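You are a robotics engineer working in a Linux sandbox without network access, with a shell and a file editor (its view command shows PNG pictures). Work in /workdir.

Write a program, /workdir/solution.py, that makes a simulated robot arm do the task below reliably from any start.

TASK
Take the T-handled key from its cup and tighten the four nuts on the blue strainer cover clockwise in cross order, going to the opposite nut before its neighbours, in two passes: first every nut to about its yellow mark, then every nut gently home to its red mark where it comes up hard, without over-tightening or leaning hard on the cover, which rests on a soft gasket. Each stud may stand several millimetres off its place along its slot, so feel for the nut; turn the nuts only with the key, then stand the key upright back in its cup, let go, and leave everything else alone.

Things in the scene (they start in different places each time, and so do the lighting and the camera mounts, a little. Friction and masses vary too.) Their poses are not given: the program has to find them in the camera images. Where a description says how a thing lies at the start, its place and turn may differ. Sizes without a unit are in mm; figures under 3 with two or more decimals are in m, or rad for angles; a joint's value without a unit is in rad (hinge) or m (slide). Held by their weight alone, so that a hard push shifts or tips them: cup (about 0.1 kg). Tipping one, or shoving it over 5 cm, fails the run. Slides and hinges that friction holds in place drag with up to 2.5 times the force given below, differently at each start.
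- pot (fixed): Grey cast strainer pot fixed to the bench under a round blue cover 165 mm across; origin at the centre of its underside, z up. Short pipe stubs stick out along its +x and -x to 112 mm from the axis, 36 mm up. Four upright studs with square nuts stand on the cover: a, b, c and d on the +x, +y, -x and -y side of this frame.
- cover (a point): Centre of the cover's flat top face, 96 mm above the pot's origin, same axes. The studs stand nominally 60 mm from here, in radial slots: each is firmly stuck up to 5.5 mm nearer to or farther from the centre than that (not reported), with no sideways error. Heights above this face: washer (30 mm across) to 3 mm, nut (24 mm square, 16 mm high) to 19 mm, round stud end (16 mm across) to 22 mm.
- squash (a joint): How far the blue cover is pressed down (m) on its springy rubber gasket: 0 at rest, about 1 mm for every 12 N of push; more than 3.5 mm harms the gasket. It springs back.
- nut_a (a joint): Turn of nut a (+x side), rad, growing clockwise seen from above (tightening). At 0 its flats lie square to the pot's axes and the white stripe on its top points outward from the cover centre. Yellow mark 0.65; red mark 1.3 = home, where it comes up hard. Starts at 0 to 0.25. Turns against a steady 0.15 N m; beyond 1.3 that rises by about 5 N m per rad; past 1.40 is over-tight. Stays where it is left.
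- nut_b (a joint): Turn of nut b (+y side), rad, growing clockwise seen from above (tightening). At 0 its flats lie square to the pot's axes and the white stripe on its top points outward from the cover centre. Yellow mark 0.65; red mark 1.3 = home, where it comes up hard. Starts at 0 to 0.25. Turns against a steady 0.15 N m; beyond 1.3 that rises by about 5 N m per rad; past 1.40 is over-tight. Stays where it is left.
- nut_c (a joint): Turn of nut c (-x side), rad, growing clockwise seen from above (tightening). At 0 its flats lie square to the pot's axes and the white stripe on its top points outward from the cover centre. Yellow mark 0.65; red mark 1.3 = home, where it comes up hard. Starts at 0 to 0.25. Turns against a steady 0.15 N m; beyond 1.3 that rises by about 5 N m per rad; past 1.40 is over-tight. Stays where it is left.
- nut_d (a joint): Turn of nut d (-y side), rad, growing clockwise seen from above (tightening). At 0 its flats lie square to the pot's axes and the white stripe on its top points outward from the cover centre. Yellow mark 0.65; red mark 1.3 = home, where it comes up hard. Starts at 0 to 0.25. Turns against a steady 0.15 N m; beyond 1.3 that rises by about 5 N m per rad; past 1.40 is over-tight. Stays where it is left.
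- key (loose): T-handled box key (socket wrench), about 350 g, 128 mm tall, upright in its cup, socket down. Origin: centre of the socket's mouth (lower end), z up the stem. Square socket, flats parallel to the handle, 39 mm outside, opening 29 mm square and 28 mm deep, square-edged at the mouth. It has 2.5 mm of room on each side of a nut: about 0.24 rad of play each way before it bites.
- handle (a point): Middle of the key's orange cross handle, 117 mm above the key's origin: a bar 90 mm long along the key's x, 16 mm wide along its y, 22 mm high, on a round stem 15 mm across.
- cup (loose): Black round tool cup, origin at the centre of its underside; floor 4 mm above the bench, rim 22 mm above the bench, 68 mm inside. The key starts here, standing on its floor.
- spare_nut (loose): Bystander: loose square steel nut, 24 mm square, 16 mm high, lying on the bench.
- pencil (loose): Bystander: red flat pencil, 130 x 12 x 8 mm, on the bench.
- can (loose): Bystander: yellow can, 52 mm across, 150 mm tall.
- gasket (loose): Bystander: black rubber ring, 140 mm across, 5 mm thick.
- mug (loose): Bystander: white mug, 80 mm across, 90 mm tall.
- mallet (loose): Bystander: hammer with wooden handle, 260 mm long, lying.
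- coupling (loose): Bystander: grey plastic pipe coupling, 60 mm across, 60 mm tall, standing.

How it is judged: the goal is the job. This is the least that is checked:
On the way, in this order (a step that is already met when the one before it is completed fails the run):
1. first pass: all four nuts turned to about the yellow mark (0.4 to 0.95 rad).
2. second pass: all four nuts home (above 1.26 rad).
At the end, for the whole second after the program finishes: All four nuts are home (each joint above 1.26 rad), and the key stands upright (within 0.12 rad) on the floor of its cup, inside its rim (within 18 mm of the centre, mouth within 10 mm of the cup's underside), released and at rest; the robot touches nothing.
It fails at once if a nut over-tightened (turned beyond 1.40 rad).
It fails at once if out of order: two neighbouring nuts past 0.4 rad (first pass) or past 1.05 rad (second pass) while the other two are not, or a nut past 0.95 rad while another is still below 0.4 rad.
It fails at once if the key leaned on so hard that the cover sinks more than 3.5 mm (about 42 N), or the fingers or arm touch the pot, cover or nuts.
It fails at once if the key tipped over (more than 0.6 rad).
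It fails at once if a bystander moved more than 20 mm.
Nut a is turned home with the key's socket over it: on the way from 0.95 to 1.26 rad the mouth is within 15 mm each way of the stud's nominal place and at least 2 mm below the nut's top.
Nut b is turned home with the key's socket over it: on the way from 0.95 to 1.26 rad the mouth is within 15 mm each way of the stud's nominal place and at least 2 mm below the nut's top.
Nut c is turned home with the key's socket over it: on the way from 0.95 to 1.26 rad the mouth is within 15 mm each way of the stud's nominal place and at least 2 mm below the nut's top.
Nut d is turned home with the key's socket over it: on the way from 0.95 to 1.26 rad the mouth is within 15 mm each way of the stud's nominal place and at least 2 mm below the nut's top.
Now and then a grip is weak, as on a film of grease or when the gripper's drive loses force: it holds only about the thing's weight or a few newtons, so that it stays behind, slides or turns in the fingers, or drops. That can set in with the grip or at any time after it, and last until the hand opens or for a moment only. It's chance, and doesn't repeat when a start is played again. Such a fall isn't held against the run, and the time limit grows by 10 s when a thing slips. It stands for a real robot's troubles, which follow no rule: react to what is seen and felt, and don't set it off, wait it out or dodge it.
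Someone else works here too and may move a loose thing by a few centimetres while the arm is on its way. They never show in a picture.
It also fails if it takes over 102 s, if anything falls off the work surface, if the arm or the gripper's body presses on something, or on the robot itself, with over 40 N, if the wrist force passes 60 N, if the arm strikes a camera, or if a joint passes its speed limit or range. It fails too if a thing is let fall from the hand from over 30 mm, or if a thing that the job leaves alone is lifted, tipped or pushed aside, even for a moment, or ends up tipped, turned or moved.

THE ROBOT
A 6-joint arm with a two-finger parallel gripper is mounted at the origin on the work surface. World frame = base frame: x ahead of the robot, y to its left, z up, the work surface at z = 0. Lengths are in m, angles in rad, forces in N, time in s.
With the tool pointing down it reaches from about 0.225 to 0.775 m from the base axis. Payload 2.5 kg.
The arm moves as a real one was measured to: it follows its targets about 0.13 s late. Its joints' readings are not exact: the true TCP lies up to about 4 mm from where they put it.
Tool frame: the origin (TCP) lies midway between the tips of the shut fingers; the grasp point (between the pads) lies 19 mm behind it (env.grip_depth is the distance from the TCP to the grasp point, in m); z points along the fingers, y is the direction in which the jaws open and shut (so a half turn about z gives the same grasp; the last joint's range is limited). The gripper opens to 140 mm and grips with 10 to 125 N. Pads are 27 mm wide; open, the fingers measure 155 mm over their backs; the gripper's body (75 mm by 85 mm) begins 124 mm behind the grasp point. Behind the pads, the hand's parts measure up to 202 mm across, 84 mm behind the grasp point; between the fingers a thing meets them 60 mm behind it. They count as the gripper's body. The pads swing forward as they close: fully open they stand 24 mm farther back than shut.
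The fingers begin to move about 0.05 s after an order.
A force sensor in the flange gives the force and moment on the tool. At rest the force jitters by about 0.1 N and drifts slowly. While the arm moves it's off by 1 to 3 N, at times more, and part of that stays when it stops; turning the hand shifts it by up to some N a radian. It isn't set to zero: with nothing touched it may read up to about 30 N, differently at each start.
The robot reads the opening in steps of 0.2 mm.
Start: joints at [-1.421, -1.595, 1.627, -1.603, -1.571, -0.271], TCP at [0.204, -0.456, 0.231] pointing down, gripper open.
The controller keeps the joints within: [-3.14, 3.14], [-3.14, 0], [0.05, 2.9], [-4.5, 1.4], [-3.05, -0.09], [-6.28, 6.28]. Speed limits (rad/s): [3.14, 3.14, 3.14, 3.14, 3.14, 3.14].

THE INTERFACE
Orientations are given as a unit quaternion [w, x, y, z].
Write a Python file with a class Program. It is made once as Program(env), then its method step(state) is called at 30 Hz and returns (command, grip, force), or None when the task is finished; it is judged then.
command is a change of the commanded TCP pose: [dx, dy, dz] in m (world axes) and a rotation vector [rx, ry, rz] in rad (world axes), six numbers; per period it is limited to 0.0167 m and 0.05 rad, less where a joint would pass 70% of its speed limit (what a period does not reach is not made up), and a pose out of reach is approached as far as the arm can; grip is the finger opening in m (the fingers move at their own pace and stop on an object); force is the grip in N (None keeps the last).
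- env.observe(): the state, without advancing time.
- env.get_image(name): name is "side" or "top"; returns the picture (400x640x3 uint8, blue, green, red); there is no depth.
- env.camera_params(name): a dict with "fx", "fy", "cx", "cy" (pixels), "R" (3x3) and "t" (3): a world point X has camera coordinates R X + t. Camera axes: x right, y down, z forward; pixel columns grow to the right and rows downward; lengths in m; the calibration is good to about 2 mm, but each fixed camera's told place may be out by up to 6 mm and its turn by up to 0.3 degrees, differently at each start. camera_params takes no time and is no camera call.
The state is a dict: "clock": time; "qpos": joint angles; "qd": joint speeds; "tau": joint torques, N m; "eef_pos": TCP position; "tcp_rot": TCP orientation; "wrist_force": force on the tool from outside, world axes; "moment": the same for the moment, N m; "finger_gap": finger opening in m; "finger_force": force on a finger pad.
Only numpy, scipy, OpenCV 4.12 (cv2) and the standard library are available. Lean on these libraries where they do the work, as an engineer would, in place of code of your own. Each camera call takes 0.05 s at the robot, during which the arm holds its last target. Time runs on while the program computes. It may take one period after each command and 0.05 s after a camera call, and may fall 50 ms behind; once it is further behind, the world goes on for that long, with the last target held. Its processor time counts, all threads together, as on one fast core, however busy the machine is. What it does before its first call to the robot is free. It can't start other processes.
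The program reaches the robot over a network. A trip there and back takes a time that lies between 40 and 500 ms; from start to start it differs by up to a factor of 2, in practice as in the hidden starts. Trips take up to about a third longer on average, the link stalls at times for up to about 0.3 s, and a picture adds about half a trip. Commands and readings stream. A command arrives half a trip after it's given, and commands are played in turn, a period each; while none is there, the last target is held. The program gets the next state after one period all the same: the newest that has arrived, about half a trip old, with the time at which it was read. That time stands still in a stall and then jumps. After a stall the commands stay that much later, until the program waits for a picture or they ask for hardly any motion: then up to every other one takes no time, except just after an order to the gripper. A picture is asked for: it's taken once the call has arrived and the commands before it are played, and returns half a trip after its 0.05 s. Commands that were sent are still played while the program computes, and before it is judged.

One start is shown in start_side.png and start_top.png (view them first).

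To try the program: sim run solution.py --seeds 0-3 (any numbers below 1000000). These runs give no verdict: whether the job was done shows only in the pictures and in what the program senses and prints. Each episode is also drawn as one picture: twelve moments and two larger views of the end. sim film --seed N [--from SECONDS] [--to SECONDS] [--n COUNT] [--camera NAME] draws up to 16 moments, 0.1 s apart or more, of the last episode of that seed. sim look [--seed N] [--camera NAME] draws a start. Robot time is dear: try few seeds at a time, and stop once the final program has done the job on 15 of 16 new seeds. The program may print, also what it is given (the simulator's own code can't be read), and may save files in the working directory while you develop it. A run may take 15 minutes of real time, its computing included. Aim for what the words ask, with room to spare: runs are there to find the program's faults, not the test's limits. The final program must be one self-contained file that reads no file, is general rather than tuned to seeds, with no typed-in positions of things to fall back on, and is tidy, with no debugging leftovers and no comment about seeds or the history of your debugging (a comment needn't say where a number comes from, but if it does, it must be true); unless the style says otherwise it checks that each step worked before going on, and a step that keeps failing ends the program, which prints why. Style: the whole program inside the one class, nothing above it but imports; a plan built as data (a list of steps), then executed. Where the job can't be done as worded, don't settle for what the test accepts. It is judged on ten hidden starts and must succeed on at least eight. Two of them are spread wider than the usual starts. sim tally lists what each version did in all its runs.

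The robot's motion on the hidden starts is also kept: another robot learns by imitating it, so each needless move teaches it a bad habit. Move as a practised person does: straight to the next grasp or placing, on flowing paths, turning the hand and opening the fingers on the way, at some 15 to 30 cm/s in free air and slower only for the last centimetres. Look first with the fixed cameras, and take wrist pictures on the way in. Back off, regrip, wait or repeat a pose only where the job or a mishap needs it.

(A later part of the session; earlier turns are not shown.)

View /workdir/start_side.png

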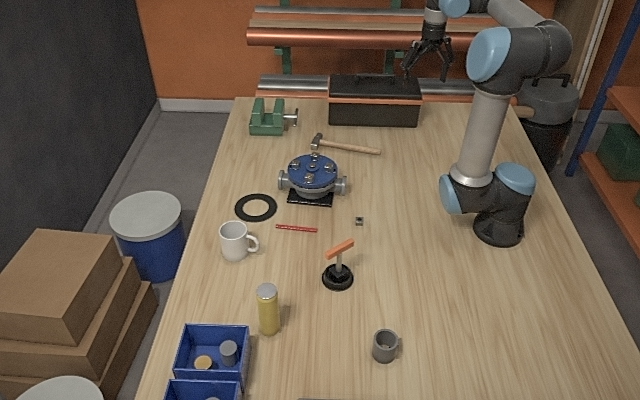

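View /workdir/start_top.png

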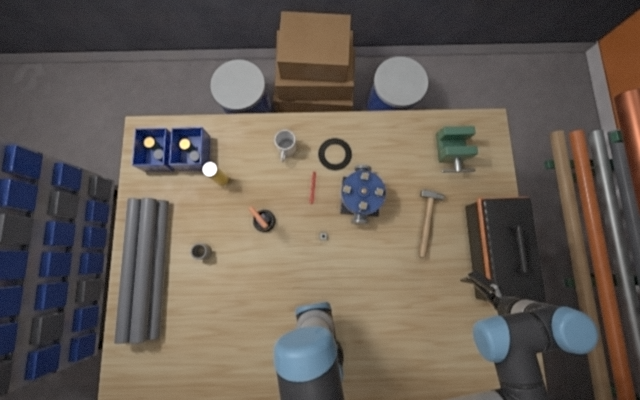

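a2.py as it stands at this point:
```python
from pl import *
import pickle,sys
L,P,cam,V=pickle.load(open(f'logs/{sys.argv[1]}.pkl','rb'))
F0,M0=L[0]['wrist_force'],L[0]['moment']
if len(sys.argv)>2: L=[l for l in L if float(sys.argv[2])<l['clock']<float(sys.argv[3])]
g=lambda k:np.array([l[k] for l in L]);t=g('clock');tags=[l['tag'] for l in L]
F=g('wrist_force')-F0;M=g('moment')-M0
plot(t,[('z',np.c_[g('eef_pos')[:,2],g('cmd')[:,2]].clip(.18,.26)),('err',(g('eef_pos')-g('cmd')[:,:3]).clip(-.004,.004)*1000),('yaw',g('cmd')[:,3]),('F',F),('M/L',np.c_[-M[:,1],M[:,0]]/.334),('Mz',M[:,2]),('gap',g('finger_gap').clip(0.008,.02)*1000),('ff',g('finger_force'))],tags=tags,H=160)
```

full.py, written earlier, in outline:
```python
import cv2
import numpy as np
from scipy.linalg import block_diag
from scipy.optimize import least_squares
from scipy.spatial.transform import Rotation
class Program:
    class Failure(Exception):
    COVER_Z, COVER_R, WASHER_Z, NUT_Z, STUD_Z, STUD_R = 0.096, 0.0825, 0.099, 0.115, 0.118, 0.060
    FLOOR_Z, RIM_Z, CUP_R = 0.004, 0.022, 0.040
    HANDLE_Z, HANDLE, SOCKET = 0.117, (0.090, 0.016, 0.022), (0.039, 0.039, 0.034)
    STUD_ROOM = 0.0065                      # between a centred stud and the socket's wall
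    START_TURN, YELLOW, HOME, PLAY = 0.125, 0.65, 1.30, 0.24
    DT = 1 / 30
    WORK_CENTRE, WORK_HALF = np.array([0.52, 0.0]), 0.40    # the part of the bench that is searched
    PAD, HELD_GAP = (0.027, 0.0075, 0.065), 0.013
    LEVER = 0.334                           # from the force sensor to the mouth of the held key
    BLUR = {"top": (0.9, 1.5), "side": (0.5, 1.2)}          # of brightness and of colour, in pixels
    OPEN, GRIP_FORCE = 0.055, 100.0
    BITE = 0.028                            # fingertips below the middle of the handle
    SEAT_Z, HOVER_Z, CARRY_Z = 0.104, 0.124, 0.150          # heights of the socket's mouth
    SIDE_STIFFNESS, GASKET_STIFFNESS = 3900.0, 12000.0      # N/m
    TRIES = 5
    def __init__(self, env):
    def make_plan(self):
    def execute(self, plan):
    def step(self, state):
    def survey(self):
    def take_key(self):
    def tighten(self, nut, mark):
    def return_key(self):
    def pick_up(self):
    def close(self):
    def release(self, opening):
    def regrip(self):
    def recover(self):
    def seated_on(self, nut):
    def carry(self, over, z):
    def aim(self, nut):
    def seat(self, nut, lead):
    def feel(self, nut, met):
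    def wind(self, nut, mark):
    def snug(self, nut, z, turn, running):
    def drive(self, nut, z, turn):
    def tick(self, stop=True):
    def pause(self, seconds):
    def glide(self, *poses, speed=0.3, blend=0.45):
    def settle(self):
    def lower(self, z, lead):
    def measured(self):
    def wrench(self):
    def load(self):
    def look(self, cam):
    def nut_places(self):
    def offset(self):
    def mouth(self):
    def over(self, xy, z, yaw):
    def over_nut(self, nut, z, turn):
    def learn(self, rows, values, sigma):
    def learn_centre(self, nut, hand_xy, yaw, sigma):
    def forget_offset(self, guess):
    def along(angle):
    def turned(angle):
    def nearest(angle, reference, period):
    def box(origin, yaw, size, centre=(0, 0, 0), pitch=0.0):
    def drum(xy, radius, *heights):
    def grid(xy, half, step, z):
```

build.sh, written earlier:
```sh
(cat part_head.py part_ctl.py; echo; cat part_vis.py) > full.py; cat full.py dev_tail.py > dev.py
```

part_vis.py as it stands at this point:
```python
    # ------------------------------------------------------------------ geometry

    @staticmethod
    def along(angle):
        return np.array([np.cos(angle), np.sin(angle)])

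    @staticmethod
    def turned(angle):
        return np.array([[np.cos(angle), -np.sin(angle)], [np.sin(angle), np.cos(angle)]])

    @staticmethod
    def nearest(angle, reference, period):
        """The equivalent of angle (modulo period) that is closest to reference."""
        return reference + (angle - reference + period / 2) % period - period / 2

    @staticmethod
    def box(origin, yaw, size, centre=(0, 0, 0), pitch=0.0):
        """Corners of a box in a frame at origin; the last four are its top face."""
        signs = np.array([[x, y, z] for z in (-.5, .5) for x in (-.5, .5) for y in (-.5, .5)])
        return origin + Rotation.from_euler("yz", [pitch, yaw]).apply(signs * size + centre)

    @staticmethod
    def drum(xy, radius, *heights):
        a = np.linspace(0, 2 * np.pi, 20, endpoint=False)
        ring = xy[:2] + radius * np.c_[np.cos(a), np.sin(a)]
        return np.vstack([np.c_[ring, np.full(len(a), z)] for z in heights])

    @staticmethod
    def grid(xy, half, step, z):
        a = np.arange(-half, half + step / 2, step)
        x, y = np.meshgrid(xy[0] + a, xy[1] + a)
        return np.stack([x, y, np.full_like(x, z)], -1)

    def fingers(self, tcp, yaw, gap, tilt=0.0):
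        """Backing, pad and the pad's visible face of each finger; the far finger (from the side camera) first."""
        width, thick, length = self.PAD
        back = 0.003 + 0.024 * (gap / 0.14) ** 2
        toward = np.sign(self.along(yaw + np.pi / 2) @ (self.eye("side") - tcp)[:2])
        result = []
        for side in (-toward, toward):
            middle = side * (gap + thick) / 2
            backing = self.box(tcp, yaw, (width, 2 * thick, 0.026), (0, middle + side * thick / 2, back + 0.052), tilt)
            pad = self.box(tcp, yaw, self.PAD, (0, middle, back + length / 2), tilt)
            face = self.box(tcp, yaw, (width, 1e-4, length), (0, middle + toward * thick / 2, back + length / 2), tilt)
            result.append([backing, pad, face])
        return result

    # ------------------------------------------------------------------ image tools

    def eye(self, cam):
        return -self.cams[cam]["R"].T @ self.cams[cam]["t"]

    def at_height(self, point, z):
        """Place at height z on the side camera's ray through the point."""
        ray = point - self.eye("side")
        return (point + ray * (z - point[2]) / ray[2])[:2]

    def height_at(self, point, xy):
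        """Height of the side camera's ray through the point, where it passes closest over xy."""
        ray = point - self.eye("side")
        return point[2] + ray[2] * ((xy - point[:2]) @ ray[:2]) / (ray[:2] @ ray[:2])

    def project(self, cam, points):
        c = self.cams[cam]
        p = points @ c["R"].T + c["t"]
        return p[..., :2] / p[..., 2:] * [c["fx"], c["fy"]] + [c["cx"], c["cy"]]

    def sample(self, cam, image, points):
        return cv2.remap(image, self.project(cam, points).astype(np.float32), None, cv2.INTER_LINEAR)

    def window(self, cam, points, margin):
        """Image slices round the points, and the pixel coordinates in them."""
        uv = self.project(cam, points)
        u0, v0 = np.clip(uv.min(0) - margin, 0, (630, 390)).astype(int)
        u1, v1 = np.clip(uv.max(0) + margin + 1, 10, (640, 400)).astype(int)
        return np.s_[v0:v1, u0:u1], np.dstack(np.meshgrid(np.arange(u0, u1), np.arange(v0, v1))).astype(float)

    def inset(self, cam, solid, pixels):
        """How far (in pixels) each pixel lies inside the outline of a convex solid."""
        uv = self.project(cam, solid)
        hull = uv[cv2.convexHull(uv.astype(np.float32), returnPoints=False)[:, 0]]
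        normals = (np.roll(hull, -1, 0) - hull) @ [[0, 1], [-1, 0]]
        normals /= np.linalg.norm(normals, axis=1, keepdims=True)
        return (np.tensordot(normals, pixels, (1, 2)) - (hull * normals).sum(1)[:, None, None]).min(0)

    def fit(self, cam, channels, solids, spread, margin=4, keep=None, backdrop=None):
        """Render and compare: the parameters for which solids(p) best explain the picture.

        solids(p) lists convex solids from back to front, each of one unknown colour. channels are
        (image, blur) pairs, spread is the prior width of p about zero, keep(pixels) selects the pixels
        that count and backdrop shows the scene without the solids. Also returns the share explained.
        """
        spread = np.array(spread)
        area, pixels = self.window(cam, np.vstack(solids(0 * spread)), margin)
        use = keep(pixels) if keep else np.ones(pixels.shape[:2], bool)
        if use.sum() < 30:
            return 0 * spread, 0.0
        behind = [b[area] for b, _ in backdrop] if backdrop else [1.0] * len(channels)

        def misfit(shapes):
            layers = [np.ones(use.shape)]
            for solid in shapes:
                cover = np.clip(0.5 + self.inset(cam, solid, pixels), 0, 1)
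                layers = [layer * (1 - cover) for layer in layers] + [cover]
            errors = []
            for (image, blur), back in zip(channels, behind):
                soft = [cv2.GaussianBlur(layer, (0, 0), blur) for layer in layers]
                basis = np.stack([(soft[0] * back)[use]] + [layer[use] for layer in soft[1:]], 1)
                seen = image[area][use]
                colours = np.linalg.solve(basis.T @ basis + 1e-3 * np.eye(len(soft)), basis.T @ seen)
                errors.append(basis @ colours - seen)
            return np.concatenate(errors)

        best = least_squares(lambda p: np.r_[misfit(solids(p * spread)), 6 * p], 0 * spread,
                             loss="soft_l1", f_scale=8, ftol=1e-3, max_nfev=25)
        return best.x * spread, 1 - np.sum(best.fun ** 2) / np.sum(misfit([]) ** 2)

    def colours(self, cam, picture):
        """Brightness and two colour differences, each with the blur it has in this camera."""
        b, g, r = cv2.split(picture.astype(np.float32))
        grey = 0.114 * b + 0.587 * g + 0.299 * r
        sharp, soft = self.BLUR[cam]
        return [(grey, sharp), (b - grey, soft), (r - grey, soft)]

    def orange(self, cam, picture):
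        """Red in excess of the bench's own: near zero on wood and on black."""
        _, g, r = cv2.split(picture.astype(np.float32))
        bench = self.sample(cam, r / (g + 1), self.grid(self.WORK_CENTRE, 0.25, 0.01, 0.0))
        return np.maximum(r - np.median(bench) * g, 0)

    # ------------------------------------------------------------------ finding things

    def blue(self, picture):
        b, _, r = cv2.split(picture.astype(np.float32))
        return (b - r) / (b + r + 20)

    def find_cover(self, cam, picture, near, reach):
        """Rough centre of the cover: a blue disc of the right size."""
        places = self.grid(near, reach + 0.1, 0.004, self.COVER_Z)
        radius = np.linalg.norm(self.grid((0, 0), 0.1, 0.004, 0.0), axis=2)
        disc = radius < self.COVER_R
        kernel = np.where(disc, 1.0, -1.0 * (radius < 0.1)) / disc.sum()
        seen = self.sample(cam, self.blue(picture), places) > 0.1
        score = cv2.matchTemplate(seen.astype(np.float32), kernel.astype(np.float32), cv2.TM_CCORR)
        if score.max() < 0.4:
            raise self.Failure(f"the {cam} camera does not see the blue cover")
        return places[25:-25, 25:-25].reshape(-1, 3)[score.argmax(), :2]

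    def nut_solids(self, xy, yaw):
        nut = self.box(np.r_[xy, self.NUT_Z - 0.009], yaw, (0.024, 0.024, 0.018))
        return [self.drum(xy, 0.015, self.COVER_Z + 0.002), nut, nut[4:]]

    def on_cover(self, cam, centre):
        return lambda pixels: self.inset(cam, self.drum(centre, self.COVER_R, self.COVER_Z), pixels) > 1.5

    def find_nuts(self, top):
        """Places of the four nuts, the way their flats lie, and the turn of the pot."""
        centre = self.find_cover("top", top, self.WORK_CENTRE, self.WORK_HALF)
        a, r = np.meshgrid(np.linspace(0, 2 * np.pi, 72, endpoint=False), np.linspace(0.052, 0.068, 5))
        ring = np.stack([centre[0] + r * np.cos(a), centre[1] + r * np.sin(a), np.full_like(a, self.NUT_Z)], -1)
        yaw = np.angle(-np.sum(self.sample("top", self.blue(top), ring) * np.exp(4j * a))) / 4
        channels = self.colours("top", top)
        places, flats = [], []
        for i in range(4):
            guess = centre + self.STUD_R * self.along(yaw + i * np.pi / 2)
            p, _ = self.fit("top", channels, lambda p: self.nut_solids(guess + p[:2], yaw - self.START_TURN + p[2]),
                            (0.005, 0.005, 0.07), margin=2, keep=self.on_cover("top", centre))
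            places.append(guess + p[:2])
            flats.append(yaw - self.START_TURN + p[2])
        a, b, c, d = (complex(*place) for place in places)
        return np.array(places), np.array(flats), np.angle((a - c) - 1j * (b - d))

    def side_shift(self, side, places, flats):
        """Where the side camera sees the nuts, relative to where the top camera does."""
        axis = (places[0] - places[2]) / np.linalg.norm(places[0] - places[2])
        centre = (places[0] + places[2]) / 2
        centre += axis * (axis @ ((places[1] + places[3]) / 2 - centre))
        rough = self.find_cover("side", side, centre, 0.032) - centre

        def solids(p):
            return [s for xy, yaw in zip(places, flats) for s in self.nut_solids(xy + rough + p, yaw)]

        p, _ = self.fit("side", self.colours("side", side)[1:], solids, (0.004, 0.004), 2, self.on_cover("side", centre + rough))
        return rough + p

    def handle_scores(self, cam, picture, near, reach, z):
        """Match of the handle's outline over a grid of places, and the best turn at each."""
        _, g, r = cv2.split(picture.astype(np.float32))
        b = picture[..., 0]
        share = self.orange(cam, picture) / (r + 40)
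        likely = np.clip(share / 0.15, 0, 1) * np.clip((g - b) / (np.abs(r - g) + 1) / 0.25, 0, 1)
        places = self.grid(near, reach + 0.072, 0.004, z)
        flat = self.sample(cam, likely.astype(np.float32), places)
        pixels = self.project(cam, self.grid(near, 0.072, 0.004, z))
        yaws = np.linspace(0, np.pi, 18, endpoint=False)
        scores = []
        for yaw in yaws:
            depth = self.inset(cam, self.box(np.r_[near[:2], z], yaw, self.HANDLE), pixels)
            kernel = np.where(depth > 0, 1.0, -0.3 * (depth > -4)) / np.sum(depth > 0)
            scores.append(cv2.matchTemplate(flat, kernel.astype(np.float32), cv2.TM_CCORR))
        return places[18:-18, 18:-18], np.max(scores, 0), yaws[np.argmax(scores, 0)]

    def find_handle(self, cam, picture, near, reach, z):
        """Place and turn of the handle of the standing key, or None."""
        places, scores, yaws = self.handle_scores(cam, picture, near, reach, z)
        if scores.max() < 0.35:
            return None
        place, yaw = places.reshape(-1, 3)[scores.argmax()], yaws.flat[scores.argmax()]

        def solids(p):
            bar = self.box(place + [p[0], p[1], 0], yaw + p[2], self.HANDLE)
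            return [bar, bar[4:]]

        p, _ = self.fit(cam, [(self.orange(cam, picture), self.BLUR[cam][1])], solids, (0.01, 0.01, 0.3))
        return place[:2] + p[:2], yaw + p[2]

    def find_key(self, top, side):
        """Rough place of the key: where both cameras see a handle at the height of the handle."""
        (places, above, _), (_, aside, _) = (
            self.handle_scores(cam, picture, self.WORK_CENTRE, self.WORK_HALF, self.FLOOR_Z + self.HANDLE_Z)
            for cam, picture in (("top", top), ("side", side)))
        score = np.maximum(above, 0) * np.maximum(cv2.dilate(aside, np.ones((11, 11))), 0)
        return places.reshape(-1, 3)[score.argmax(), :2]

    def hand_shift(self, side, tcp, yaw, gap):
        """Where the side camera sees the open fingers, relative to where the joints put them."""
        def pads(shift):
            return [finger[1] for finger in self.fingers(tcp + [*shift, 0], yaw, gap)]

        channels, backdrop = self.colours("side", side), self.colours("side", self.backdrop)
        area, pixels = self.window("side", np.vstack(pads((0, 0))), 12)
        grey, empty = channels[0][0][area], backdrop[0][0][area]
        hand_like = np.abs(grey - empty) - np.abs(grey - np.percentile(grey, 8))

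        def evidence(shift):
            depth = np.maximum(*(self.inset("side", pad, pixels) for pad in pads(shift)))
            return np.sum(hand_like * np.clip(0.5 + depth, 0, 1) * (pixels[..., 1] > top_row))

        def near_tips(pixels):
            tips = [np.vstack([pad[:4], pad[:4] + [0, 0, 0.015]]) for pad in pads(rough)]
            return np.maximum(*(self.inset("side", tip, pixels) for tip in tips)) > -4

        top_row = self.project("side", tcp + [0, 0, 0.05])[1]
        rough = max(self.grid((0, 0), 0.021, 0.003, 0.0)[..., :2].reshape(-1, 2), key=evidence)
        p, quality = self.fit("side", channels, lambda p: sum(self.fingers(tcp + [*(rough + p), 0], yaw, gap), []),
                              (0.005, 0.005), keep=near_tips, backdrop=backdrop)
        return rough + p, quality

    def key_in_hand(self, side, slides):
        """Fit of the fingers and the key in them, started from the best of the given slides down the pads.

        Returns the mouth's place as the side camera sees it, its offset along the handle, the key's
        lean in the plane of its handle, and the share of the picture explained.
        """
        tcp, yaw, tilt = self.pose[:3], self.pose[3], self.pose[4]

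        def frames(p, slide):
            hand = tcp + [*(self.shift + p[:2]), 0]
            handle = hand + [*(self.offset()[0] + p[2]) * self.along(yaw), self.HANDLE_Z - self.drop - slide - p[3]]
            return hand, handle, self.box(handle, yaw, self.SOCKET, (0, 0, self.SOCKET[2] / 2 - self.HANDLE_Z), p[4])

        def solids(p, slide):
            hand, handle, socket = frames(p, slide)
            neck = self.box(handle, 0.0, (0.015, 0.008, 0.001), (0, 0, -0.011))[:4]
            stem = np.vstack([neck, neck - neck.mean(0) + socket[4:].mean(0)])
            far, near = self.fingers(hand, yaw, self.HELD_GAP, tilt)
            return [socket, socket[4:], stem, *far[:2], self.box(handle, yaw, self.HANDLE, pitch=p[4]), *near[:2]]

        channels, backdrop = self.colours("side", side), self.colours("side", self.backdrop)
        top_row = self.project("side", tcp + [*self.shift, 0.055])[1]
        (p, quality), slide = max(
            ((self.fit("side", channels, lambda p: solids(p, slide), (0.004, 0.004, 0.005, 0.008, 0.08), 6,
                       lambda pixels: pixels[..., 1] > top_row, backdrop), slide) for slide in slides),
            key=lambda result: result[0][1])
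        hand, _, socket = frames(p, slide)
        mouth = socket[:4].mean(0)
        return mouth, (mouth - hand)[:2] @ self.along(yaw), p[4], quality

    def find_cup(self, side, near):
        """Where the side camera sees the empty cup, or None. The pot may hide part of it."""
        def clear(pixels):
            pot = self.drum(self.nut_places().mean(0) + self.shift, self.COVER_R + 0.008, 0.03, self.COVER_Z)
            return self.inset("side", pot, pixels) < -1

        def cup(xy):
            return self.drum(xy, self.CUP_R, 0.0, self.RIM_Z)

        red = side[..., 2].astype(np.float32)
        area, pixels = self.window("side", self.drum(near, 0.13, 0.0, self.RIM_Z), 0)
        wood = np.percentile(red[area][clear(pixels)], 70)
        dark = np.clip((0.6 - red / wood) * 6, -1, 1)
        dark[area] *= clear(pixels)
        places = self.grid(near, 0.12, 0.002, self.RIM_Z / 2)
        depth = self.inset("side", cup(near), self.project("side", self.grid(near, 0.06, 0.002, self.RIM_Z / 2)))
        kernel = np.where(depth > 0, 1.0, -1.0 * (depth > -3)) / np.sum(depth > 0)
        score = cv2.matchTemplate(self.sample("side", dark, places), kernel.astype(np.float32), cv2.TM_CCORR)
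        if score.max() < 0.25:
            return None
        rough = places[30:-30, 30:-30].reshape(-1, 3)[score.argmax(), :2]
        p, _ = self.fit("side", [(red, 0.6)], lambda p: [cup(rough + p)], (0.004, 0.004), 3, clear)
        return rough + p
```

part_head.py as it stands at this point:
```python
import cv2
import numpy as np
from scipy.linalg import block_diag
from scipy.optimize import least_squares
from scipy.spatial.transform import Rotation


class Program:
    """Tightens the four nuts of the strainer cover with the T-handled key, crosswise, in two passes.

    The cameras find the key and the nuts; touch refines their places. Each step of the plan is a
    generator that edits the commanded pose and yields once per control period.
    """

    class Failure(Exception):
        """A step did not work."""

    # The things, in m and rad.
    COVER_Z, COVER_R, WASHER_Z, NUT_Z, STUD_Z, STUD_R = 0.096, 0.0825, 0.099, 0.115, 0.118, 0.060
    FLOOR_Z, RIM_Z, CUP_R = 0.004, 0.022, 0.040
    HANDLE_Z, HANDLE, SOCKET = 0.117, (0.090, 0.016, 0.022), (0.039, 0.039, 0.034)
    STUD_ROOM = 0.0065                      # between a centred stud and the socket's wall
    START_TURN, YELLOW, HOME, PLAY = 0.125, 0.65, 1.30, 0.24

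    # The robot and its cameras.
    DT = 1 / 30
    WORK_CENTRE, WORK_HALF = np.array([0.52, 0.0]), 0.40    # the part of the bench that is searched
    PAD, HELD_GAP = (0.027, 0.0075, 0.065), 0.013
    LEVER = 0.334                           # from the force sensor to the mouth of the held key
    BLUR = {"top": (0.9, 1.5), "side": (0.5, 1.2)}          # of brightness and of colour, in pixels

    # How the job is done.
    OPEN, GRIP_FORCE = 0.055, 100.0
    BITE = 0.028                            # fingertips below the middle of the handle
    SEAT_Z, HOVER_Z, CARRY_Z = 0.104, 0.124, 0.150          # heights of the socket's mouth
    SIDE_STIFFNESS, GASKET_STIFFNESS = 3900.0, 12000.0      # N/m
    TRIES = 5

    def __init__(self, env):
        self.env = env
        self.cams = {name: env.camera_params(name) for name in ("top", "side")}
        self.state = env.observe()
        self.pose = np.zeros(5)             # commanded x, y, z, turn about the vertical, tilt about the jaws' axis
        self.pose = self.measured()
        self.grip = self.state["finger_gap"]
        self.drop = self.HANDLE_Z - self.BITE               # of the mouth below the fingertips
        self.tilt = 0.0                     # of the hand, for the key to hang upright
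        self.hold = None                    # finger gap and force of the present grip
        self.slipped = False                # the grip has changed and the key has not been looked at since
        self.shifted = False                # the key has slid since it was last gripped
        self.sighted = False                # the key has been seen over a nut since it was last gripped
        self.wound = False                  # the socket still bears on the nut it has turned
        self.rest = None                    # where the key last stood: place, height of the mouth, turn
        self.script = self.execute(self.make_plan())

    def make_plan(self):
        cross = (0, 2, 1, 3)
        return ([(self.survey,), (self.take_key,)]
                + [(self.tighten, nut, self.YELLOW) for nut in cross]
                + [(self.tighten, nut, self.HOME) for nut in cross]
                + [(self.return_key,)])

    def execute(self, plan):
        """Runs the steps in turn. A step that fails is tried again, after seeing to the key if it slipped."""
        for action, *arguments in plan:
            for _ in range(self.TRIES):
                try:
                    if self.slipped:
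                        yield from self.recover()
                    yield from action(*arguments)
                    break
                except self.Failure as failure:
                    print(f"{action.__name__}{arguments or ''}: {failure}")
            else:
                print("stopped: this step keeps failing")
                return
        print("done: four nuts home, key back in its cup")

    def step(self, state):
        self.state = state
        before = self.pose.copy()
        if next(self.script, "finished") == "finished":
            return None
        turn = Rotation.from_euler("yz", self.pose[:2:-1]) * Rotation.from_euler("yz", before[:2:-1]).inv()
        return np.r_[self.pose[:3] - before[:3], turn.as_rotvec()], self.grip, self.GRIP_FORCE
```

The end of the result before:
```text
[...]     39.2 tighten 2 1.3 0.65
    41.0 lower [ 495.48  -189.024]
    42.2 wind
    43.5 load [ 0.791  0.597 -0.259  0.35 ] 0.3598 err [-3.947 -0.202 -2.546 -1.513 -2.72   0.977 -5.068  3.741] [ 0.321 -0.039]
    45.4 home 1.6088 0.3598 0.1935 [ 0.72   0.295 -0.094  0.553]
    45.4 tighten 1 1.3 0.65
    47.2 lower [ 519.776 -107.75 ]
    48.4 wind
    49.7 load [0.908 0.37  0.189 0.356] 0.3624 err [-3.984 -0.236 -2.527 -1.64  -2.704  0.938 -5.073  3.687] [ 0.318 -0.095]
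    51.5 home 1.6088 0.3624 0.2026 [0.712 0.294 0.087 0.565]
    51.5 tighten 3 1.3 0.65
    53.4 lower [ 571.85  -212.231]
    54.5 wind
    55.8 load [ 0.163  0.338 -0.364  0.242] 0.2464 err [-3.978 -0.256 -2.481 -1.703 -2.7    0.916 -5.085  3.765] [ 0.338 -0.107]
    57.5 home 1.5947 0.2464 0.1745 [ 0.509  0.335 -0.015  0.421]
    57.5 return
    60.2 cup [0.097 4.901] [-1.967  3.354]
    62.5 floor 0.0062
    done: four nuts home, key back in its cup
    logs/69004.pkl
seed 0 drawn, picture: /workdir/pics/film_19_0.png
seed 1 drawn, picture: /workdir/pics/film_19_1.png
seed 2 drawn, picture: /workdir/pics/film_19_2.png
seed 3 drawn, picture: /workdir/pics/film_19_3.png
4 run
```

```bash
cd /workdir; python3 a2.py 69004 55 70; mkdir -p gt; cp logs/*.pkl gt/; cat > g1.py <<'E'
from full import *
import pickle,glob
np.set_printoptions(precision=1,suppress=True,linewidth=200)
v=Program.__new__(Program);o=[]
for f in sorted(glob.glob('gt/*.pkl')):
    L,P,v.cams,V=pickle.load(open(f,'rb'));T=V['belief'][:8].reshape(4,2);E=V['top_places'];T=T-(T-E).mean(0);c=T.mean(0)
    u=(T-np.roll(T,2,0));u/=np.linalg.norm(u,axis=1)[:,None]
    print(f,'radial',((E-T)*u).sum(1)*1000,'tang',np.cross(u,E-T)*1000,np.linalg.norm(T-np.roll(T,2,0),axis=1)[:2]*500)
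    g=v.grid(c,.1,.00042,.115);im=cv2.remap(P[0][1],v.project('top',g).astype(np.float32),None,2)
    for p in T: cv2.circle(im,((p-c+.1)/.00042).astype(int),3,(0,255,0),-1)
    for p in E: cv2.circle(im,((p-c+.1)/.00042).astype(int),2,(0,0,255),-1)
    o.append(im)
cv2.imwrite('z2.png',np.hstack(o[:4]))
E
python3 g1.py 2>/dev/null
```

View /workdir/z.png

View /workdir/z2.png

```text
gt/12656.pkl radial [ 0.4  1.2 -0.1 -0. ] tang [-0.3  0.   0.9 -0.5] [58.3 59.6]
gt/28830.pkl radial [1.4 0.9 2.8 0.2] tang [ 0.3 -0.2  1.   1.2] [59.4 58.5]
gt/69004.pkl radial [0.8 2.6 0.9 3.5] tang [ 0.7 -0.1 -0.2 -0. ] [59.9 58.2]
gt/73745.pkl radial [1.3 0.7 0.6 0.8] tang [-0.3 -0.3 -0.4 -1. ] [59.7 56.4]
```

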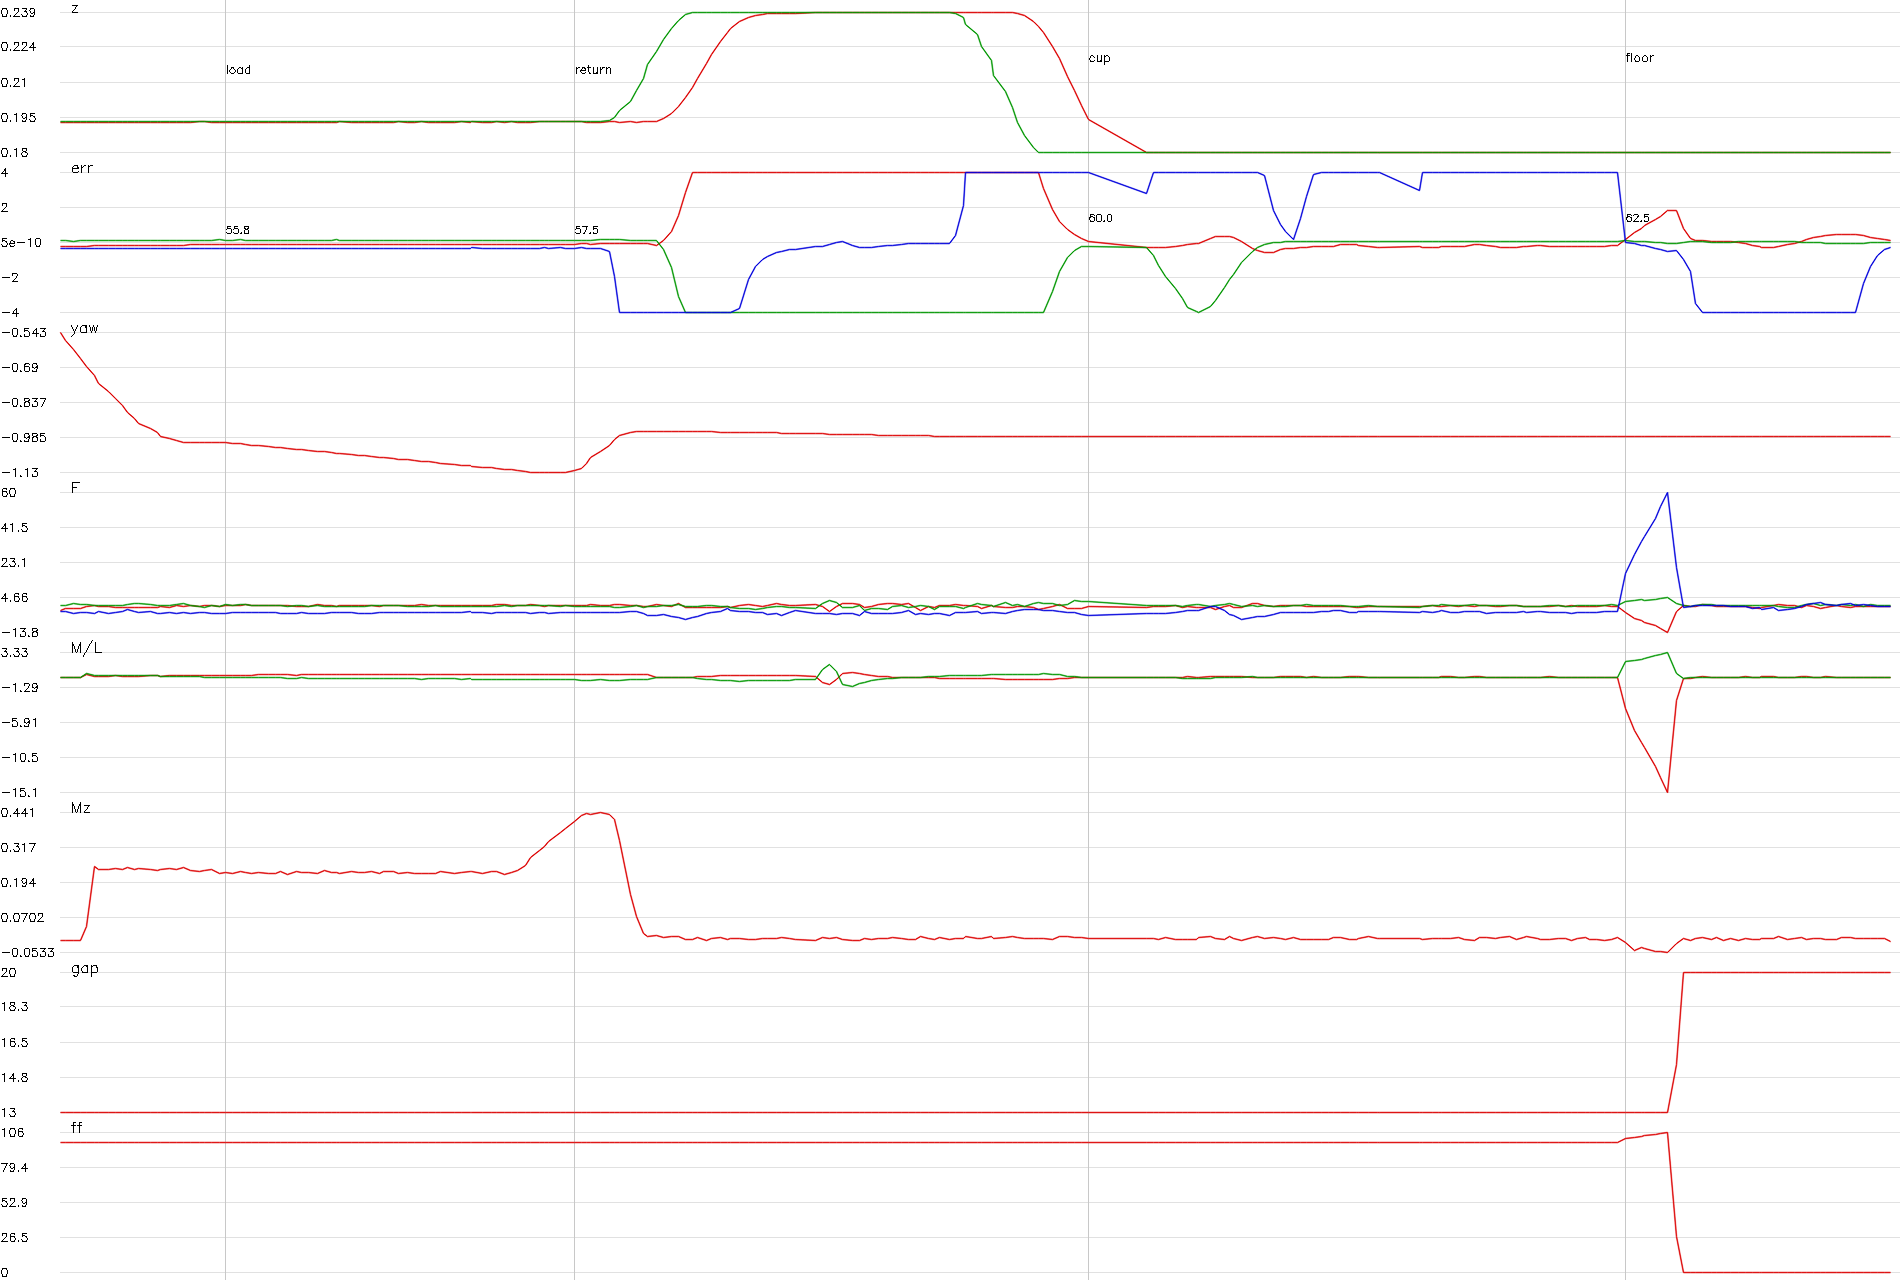

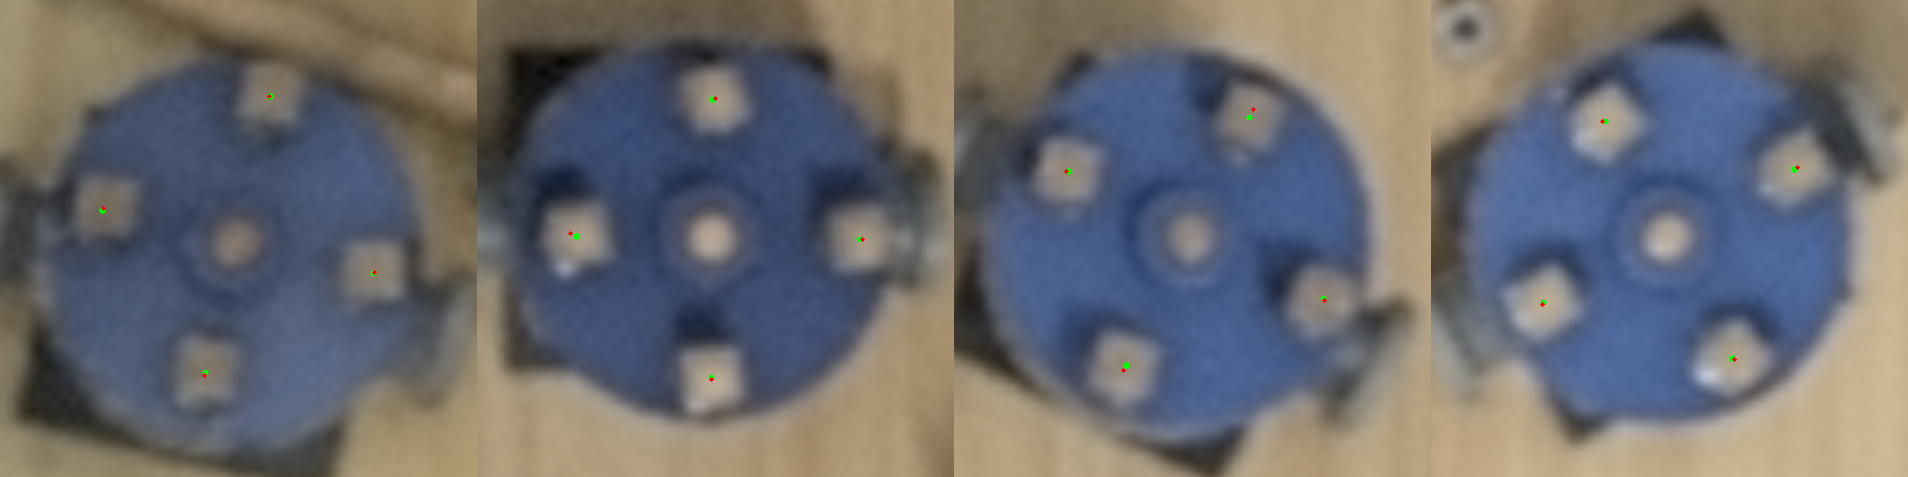

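```bash
cd /workdir; cat > g2.py <<'E'
from full import *
import pickle,glob,itertools
np.set_printoptions(precision=1,suppress=True,linewidth=200)
v=Program.__new__(Program)
D=[pickle.load(open(f,'rb')) for f in sorted(glob.glob('gt/*.pkl'))]
def run(feat,mask,layers,size,blur):
    R=[];Tn=[]
    for L,P,v.cams,V in D:
        top=P[0][1];T=V['belief'][:8].reshape(4,2);E0=V['top_places'];yaw=np.angle(complex(*(E0[0]-E0[2])))
        c=v.find_cover('top',top,E0.mean(0),.02)
        b,g,r=cv2.split(top.astype(np.float32))
        p,_=v.fit('top',[(b-r,1.5)],lambda p:[v.drum(c+p,.0825,.09,.096)]+[v.nut_solids(e,yaw-.125)[1] for e in E0],(.004,.004));c=c+p
        k=np.median(v.sample('top',r/(b+1),v.grid(c,.05,.004,.096)))
        ch={'col':v.colours('top',top),'inv':[(r-k*b,blur)],'invg':[(r-k*b,blur),(g-np.median(v.sample('top',g/(b+1),v.grid(c,.05,.004,.096)))*b,blur)],'r':[(r,1.),(r-k*b,blur)]}[feat];E=[]
        for e in E0:
            def S(p):
                nut=v.box(np.r_[e+p[:2],.115-.009],yaw-.125+p[2],(size,size,.018))
                return {0:[nut[4:]],1:[nut,nut[4:]],2:[v.drum(e+p[:2],.015,.098),nut,nut[4:]],3:[v.drum(c,.0825,.096),nut[4:]],4:[v.drum(c,.0825,.096),nut,nut[4:]]}[layers]
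            kp=lambda px:(v.inset('top',v.drum(c,.0825,.096),px)>mask)&(v.inset('top',v.drum(e,.024,.11),px)>0)
            p,_=v.fit('top',ch,S,(.005,.005,.07),2,kp);E.append(e+p[:2])
        E=np.array(E);T=T-(T-E).mean(0);u=(T-np.roll(T,2,0));u/=np.linalg.norm(u,axis=1)[:,None]
        R+=list(((E-T)*u).sum(1)*1000);Tn+=list(((E-T)*u[:,::-1]*[1,-1]).sum(1)*1000)
    print(feat,mask,layers,size,blur,'rad %.2f sd %.2f max %.1f tan sd %.2f'%(np.mean(R),np.std(R),np.abs(R-np.mean(R)).max(),np.std(Tn)),flush=True)
if __name__=='__main__':
  for feat in('col','inv','r'):
    for mask,layers in((1.5,0),(1.5,1),(1.5,2),(2.5,0),(2.5,1),(-3,3),(-3,4)): run(feat,mask,layers,.024,1.3)
E
OMP_NUM_THREADS=1 python3 g2.py
cat > g3.py <<'E'
from full import *
import pickle,glob
np.set_printoptions(precision=1,suppress=True,linewidth=200)
v=Program.__new__(Program);o=[]
for f in sorted(glob.glob('gt/*.pkl')):
    L,P,v.cams,V=pickle.load(open(f,'rb'));v.belief=V['belief'];v.shift=V['shift'];im=P[-1][1];c=V['cup_seen']
    S=lambda p:[np.vstack([v.drum(c+p[:2],.04+p[2],0),v.drum(c+p[:2],.04+p[3],.022)])]
    p,q=v.fit('side',[(im[...,2].astype(np.float32),.6)],S,(.004,.004,.004,.004),3);print(p*1000,q)
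    u,w=v.project('side',np.r_[c,.01]).astype(int);cc=cv2.resize((255*(im[w-24:w+24,u-24:u+24]/255)**.6).astype(np.uint8),None,fx=10,fy=10,interpolation=2)
    for s in [v.drum(c,.04,0,.022),v.drum(c,.034,.022)]: cv2.polylines(cc,[cv2.convexHull(((v.project('side',s)-[u-24,w-24]+.5)*10).astype(np.int32))],True,(0,255,0))
    o.append(cc)
cv2.imwrite('z.png',np.hstack(o[:4]))
E
python3 g3.py
```

View /workdir/z.png

```text
col 1.5 0 0.024 1.3 rad 0.69 sd 0.47 max 1.1 tan sd 0.40
col 1.5 1 0.024 1.3 rad 1.09 sd 0.73 max 1.7 tan sd 0.50
col 1.5 2 0.024 1.3 rad 1.26 sd 0.88 max 1.8 tan sd 0.55
col 2.5 0 0.024 1.3 rad 0.53 sd 0.39 max 0.9 tan sd 0.44
col 2.5 1 0.024 1.3 rad 1.09 sd 0.87 max 1.7 tan sd 0.61
col -3 3 0.024 1.3 rad 0.38 sd 0.43 max 1.1 tan sd 0.40
col -3 4 0.024 1.3 rad 0.59 sd 0.67 max 2.0 tan sd 0.46
inv 1.5 0 0.024 1.3 rad 0.87 sd 0.44 max 1.1 tan sd 0.35
inv 1.5 1 0.024 1.3 rad 1.29 sd 0.48 max 0.9 tan sd 0.35
inv 1.5 2 0.024 1.3 rad 1.29 sd 0.45 max 0.9 tan sd 0.40
inv 2.5 0 0.024 1.3 rad 0.59 sd 0.37 max 0.8 tan sd 0.40
inv 2.5 1 0.024 1.3 rad 1.10 sd 0.84 max 2.6 tan sd 0.55
inv -3 3 0.024 1.3 rad 0.57 sd 0.39 max 1.0 tan sd 0.33
inv -3 4 0.024 1.3 rad 0.71 sd 0.33 max 0.7 tan sd 0.28
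r 1.5 0 0.024 1.3 rad 0.68 sd 0.47 max 1.1 tan sd 0.39
r 1.5 1 0.024 1.3 rad 1.19 sd 0.79 max 1.7 tan sd 0.56
r 1.5 2 0.024 1.3 rad 1.18 sd 0.84 max 1.9 tan sd 0.56
r 2.5 0 0.024 1.3 rad 0.54 sd 0.40 max 0.9 tan sd 0.47
r 2.5 1 0.024 1.3 rad 1.22 sd 1.03 max 2.3 tan sd 0.71
r -3 3 0.024 1.3 rad 0.49 sd 0.43 max 1.0 tan sd 0.38
r -3 4 0.024 1.3 rad 0.77 sd 0.65 max 1.8 tan sd 0.44
[ 0.9 -6.6  6.8 -0.8] 0.8049176571836458
[ 1.  -4.8  4.6 -2.6] 0.91848663981966
[-0.2 -6.6  6.7 -3.8] 0.8840232317996696
[-1.4  4.4  9.1  2.8] 0.4515541528309921
```

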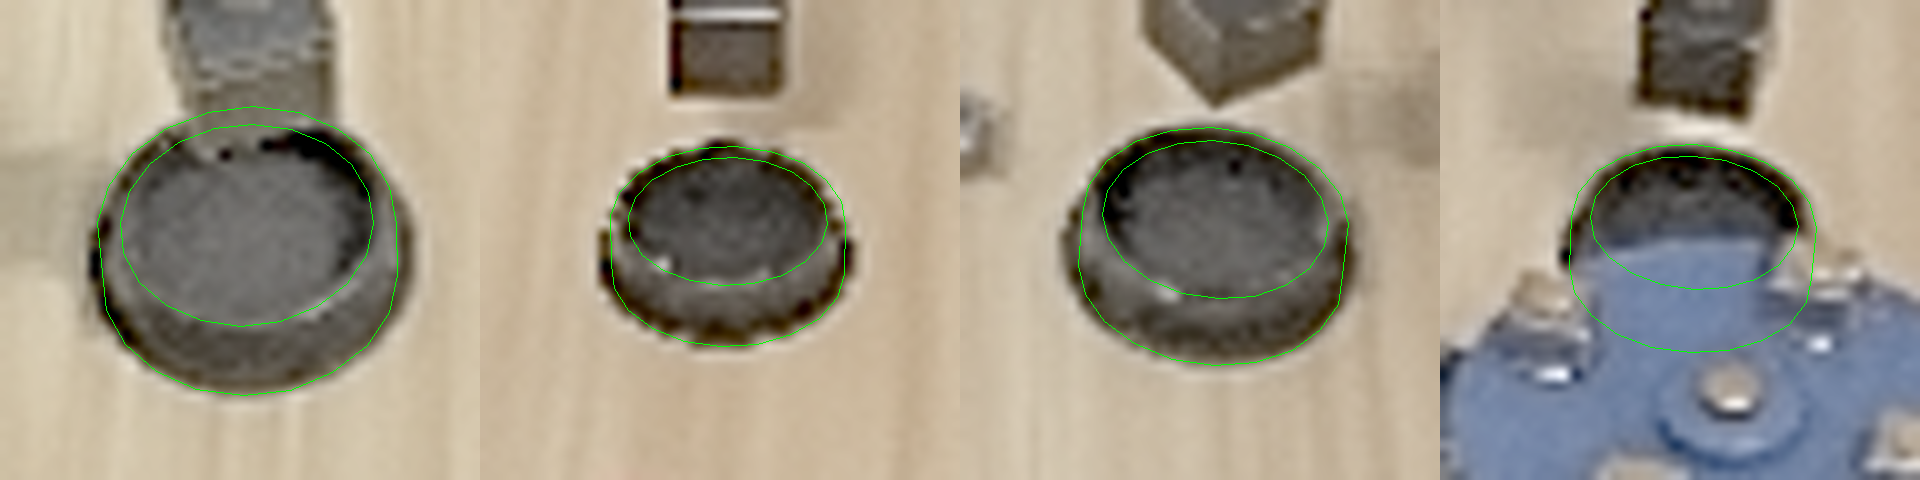

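```bash
cd /workdir; python3 - <<'E'
s=open('part_vis.py').read()
a=s.index("    def nut_solids");b=s.index("    def handle_scores")
s=s[:a]+'''    def not_blue(self, cam, picture, centre):
        """Red in excess of the cover's own: near zero on the cover, in light and in shadow."""
        b, _, r = cv2.split(picture.astype(np.float32))
        ratio = np.median(self.sample(cam, r / (b + 1), self.grid(centre, 0.05, 0.004, self.COVER_Z)))
        return [(r - ratio * b, 1.3)]

    def nut_solids(self, xy, pot_yaw):
        nut = self.box(np.r_[xy, self.NUT_Z - 0.009], pot_yaw - self.START_TURN, (0.024, 0.024, 0.018))
        return [nut, nut[4:]]

    def find_nuts(self, top):
        """Centre of the cover, places of the four nuts, and the turn of the pot."""
        rough = self.find_cover("top", top, self.WORK_CENTRE, self.WORK_HALF)
        channels = self.not_blue("top", top, rough)
        a, r = np.meshgrid(np.linspace(0, 2 * np.pi, 72, endpoint=False), np.linspace(0.052, 0.068, 5))
        ring = np.stack([rough[0] + r * np.cos(a), rough[1] + r * np.sin(a), np.full_like(a, self.NUT_Z)], -1)
        yaw = np.angle(np.sum(self.sample("top", channels[0][0], ring) * np.exp(4j * a))) / 4
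        outward = np.array([self.along(yaw + i * np.pi / 2) for i in range(4)])
        centre = rough + self.fit_cover("top", channels, rough, rough + self.STUD_R * outward, yaw)
        cover = self.drum(centre, self.COVER_R, self.COVER_Z)
        places = centre + self.STUD_R * outward
        for place in places:
            def keep(pixels):
                nut = self.drum(place, 0.026, self.NUT_Z - 0.005)
                return (self.inset("top", cover, pixels) > -3) & (self.inset("top", nut, pixels) > 0)

            place += self.fit("top", channels, lambda p: [cover, *self.nut_solids(place + p, yaw)], (0.005, 0.005), 2, keep)[0]
        a, b, c, d = (complex(*place) for place in places)
        return centre, places - self.RIM_PULL * outward, np.angle((a - c) - 1j * (b - d))

    def fit_cover(self, cam, channels, centre, places, yaw):
        """The shift that lays the cover with its nuts over the picture."""
        def solids(p):
            cover = self.drum(centre + p, self.COVER_R, self.COVER_Z - self.LIP, self.COVER_Z)
            return [cover] + [solid for place in places for solid in self.nut_solids(place + p, yaw)]

        return self.fit(cam, channels, solids, (0.004, 0.004), 2)[0]

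    def side_shift(self, side, centre, places, yaw):
        """Where the side camera sees the nuts, relative to where the top camera does."""
        rough = self.find_cover("side", side, centre, 0.032) - centre
        return rough + self.fit_cover("side", self.not_blue("side", side, centre + rough), centre + rough, places + rough, yaw)

'''+s[b:]
s=s.replace('''            return self.drum(xy, self.CUP_R, 0.0, self.RIM_Z)''','''            return np.vstack([self.drum(xy, self.CUP_R[0], 0.0), self.drum(xy, self.CUP_R[1], self.RIM_Z)])''')
s=s.replace('''            return self.inset("side", pot, pixels) < -1
''','''            socket = self.drum(self.mouth() + self.shift, 0.03, self.pose[2] - self.drop, self.pose[2])
            return np.maximum(self.inset("side", pot, pixels), self.inset("side", socket, pixels)) < -1
''').replace("The pot may hide part of it.","The pot or the held key may hide part of it.")
open('part_vis.py','w').write(s)
s=open('part_head.py').read()
s=s.replace("FLOOR_Z, RIM_Z, CUP_R = 0.004, 0.022, 0.040","FLOOR_Z, RIM_Z, CUP_R = 0.004, 0.022, (0.045, 0.038)   # the cup's outer radius at its foot and its rim\n    LIP = 0.006                             # visible thickness of the cover")
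s=s.replace("\n    # How the job","    RIM_PULL = 0.0007                       # the picture fit puts a nut this much too far out\n\n    # How the job")
open('part_head.py','w').write(s)
E
sh build.sh; cat > g4.py <<'E'
from full import *
import pickle,glob,time
np.set_printoptions(precision=1,suppress=True,linewidth=200)
v=Program.__new__(Program)
for f in sorted(glob.glob('gt/*.pkl')):
    L,P,v.cams,V=pickle.load(open(f,'rb'));T=V['belief'][:8].reshape(4,2);top,side=P[0][1],P[1][1];v.backdrop=side
    t=time.time();c,E,yaw=v.find_nuts(top);t=time.time()-t
    u=(T-np.roll(T,2,0));u/=np.linalg.norm(u,axis=1)[:,None];d=E-T-(E-T).mean(0)
    print(f,'rad',(d*u).sum(1)*1000,'tan',(d*u[:,::-1]*[1,-1]).sum(1)*1000,'dyaw %.3f'%(yaw-np.angle(complex(*(T[0]-T[2]))-1j*complex(*(T[1]-T[3])))),round(t,2))
    v.pose=P[3][3];v.drop=.089;v.belief=V['belief']*0;v.shift=v.hand_shift(P[2][1],P[2][3][:3],P[2][3][3],.055)[0]
    seen,off,_,q=v.key_in_hand(P[3][1],[0.]);m=v.at_height(seen,v.pose[2]-v.drop);v.belief=V['belief'];true=m-v.mouth()
    o=[]
    for v.LIP in(0.001,.006,.010,.014): o.append((E+v.side_shift(side,c,E,yaw)-true-T).mean(0)*1000)
    v.LIP=.006
    v.pose=P[-1][3];v.shift=true;key0=v.find_handle('side',side,V['cup_seen'],.02,.121)[0]
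    print('   aim err',*o,'cup-key',(v.find_cup(P[-1][1],key0)-key0)*1000)
E
python3 g4.py
```

```text
gt/12656.pkl rad [-0.4  0.3 -0.5  0.4] tan [-0.   0.4  0.   0.5] dyaw -0.004 0.25
   aim err [ 2.4 13.5] [ 1.9 11.5] [ 2.  10.5] [2.1 9.1] cup-key [ 2.9 -5. ]
gt/28830.pkl rad [-0.2 -0.  -0.4  0.4] tan [-0.1 -0.5  0.3 -0.3] dyaw 0.002 0.24
   aim err [ 1.8 14.1] [ 2.2 10.7] [2.1 9.5] [2. 8.] cup-key [0.7 2.7]
gt/69004.pkl rad [ 0.2  0.4  0.1 -0.1] tan [ 0.3 -0.1 -0.2 -0. ] dyaw 0.000 0.28
   aim err [ 1.6 16.3] [ 1.9 10.5] [2.3 6.2] [2.4 4.7] cup-key [-1.4 -1.2]
gt/73745.pkl rad [ 0.3 -0.2  0.1 -0.1] tan [0.3 0.  0.4 0.3] dyaw -0.004 0.27
   aim err [3.6 2.8] [3.6 3. ] [3.5 2.6] [3.3 1.5] cup-key [1.2 0.2]
```

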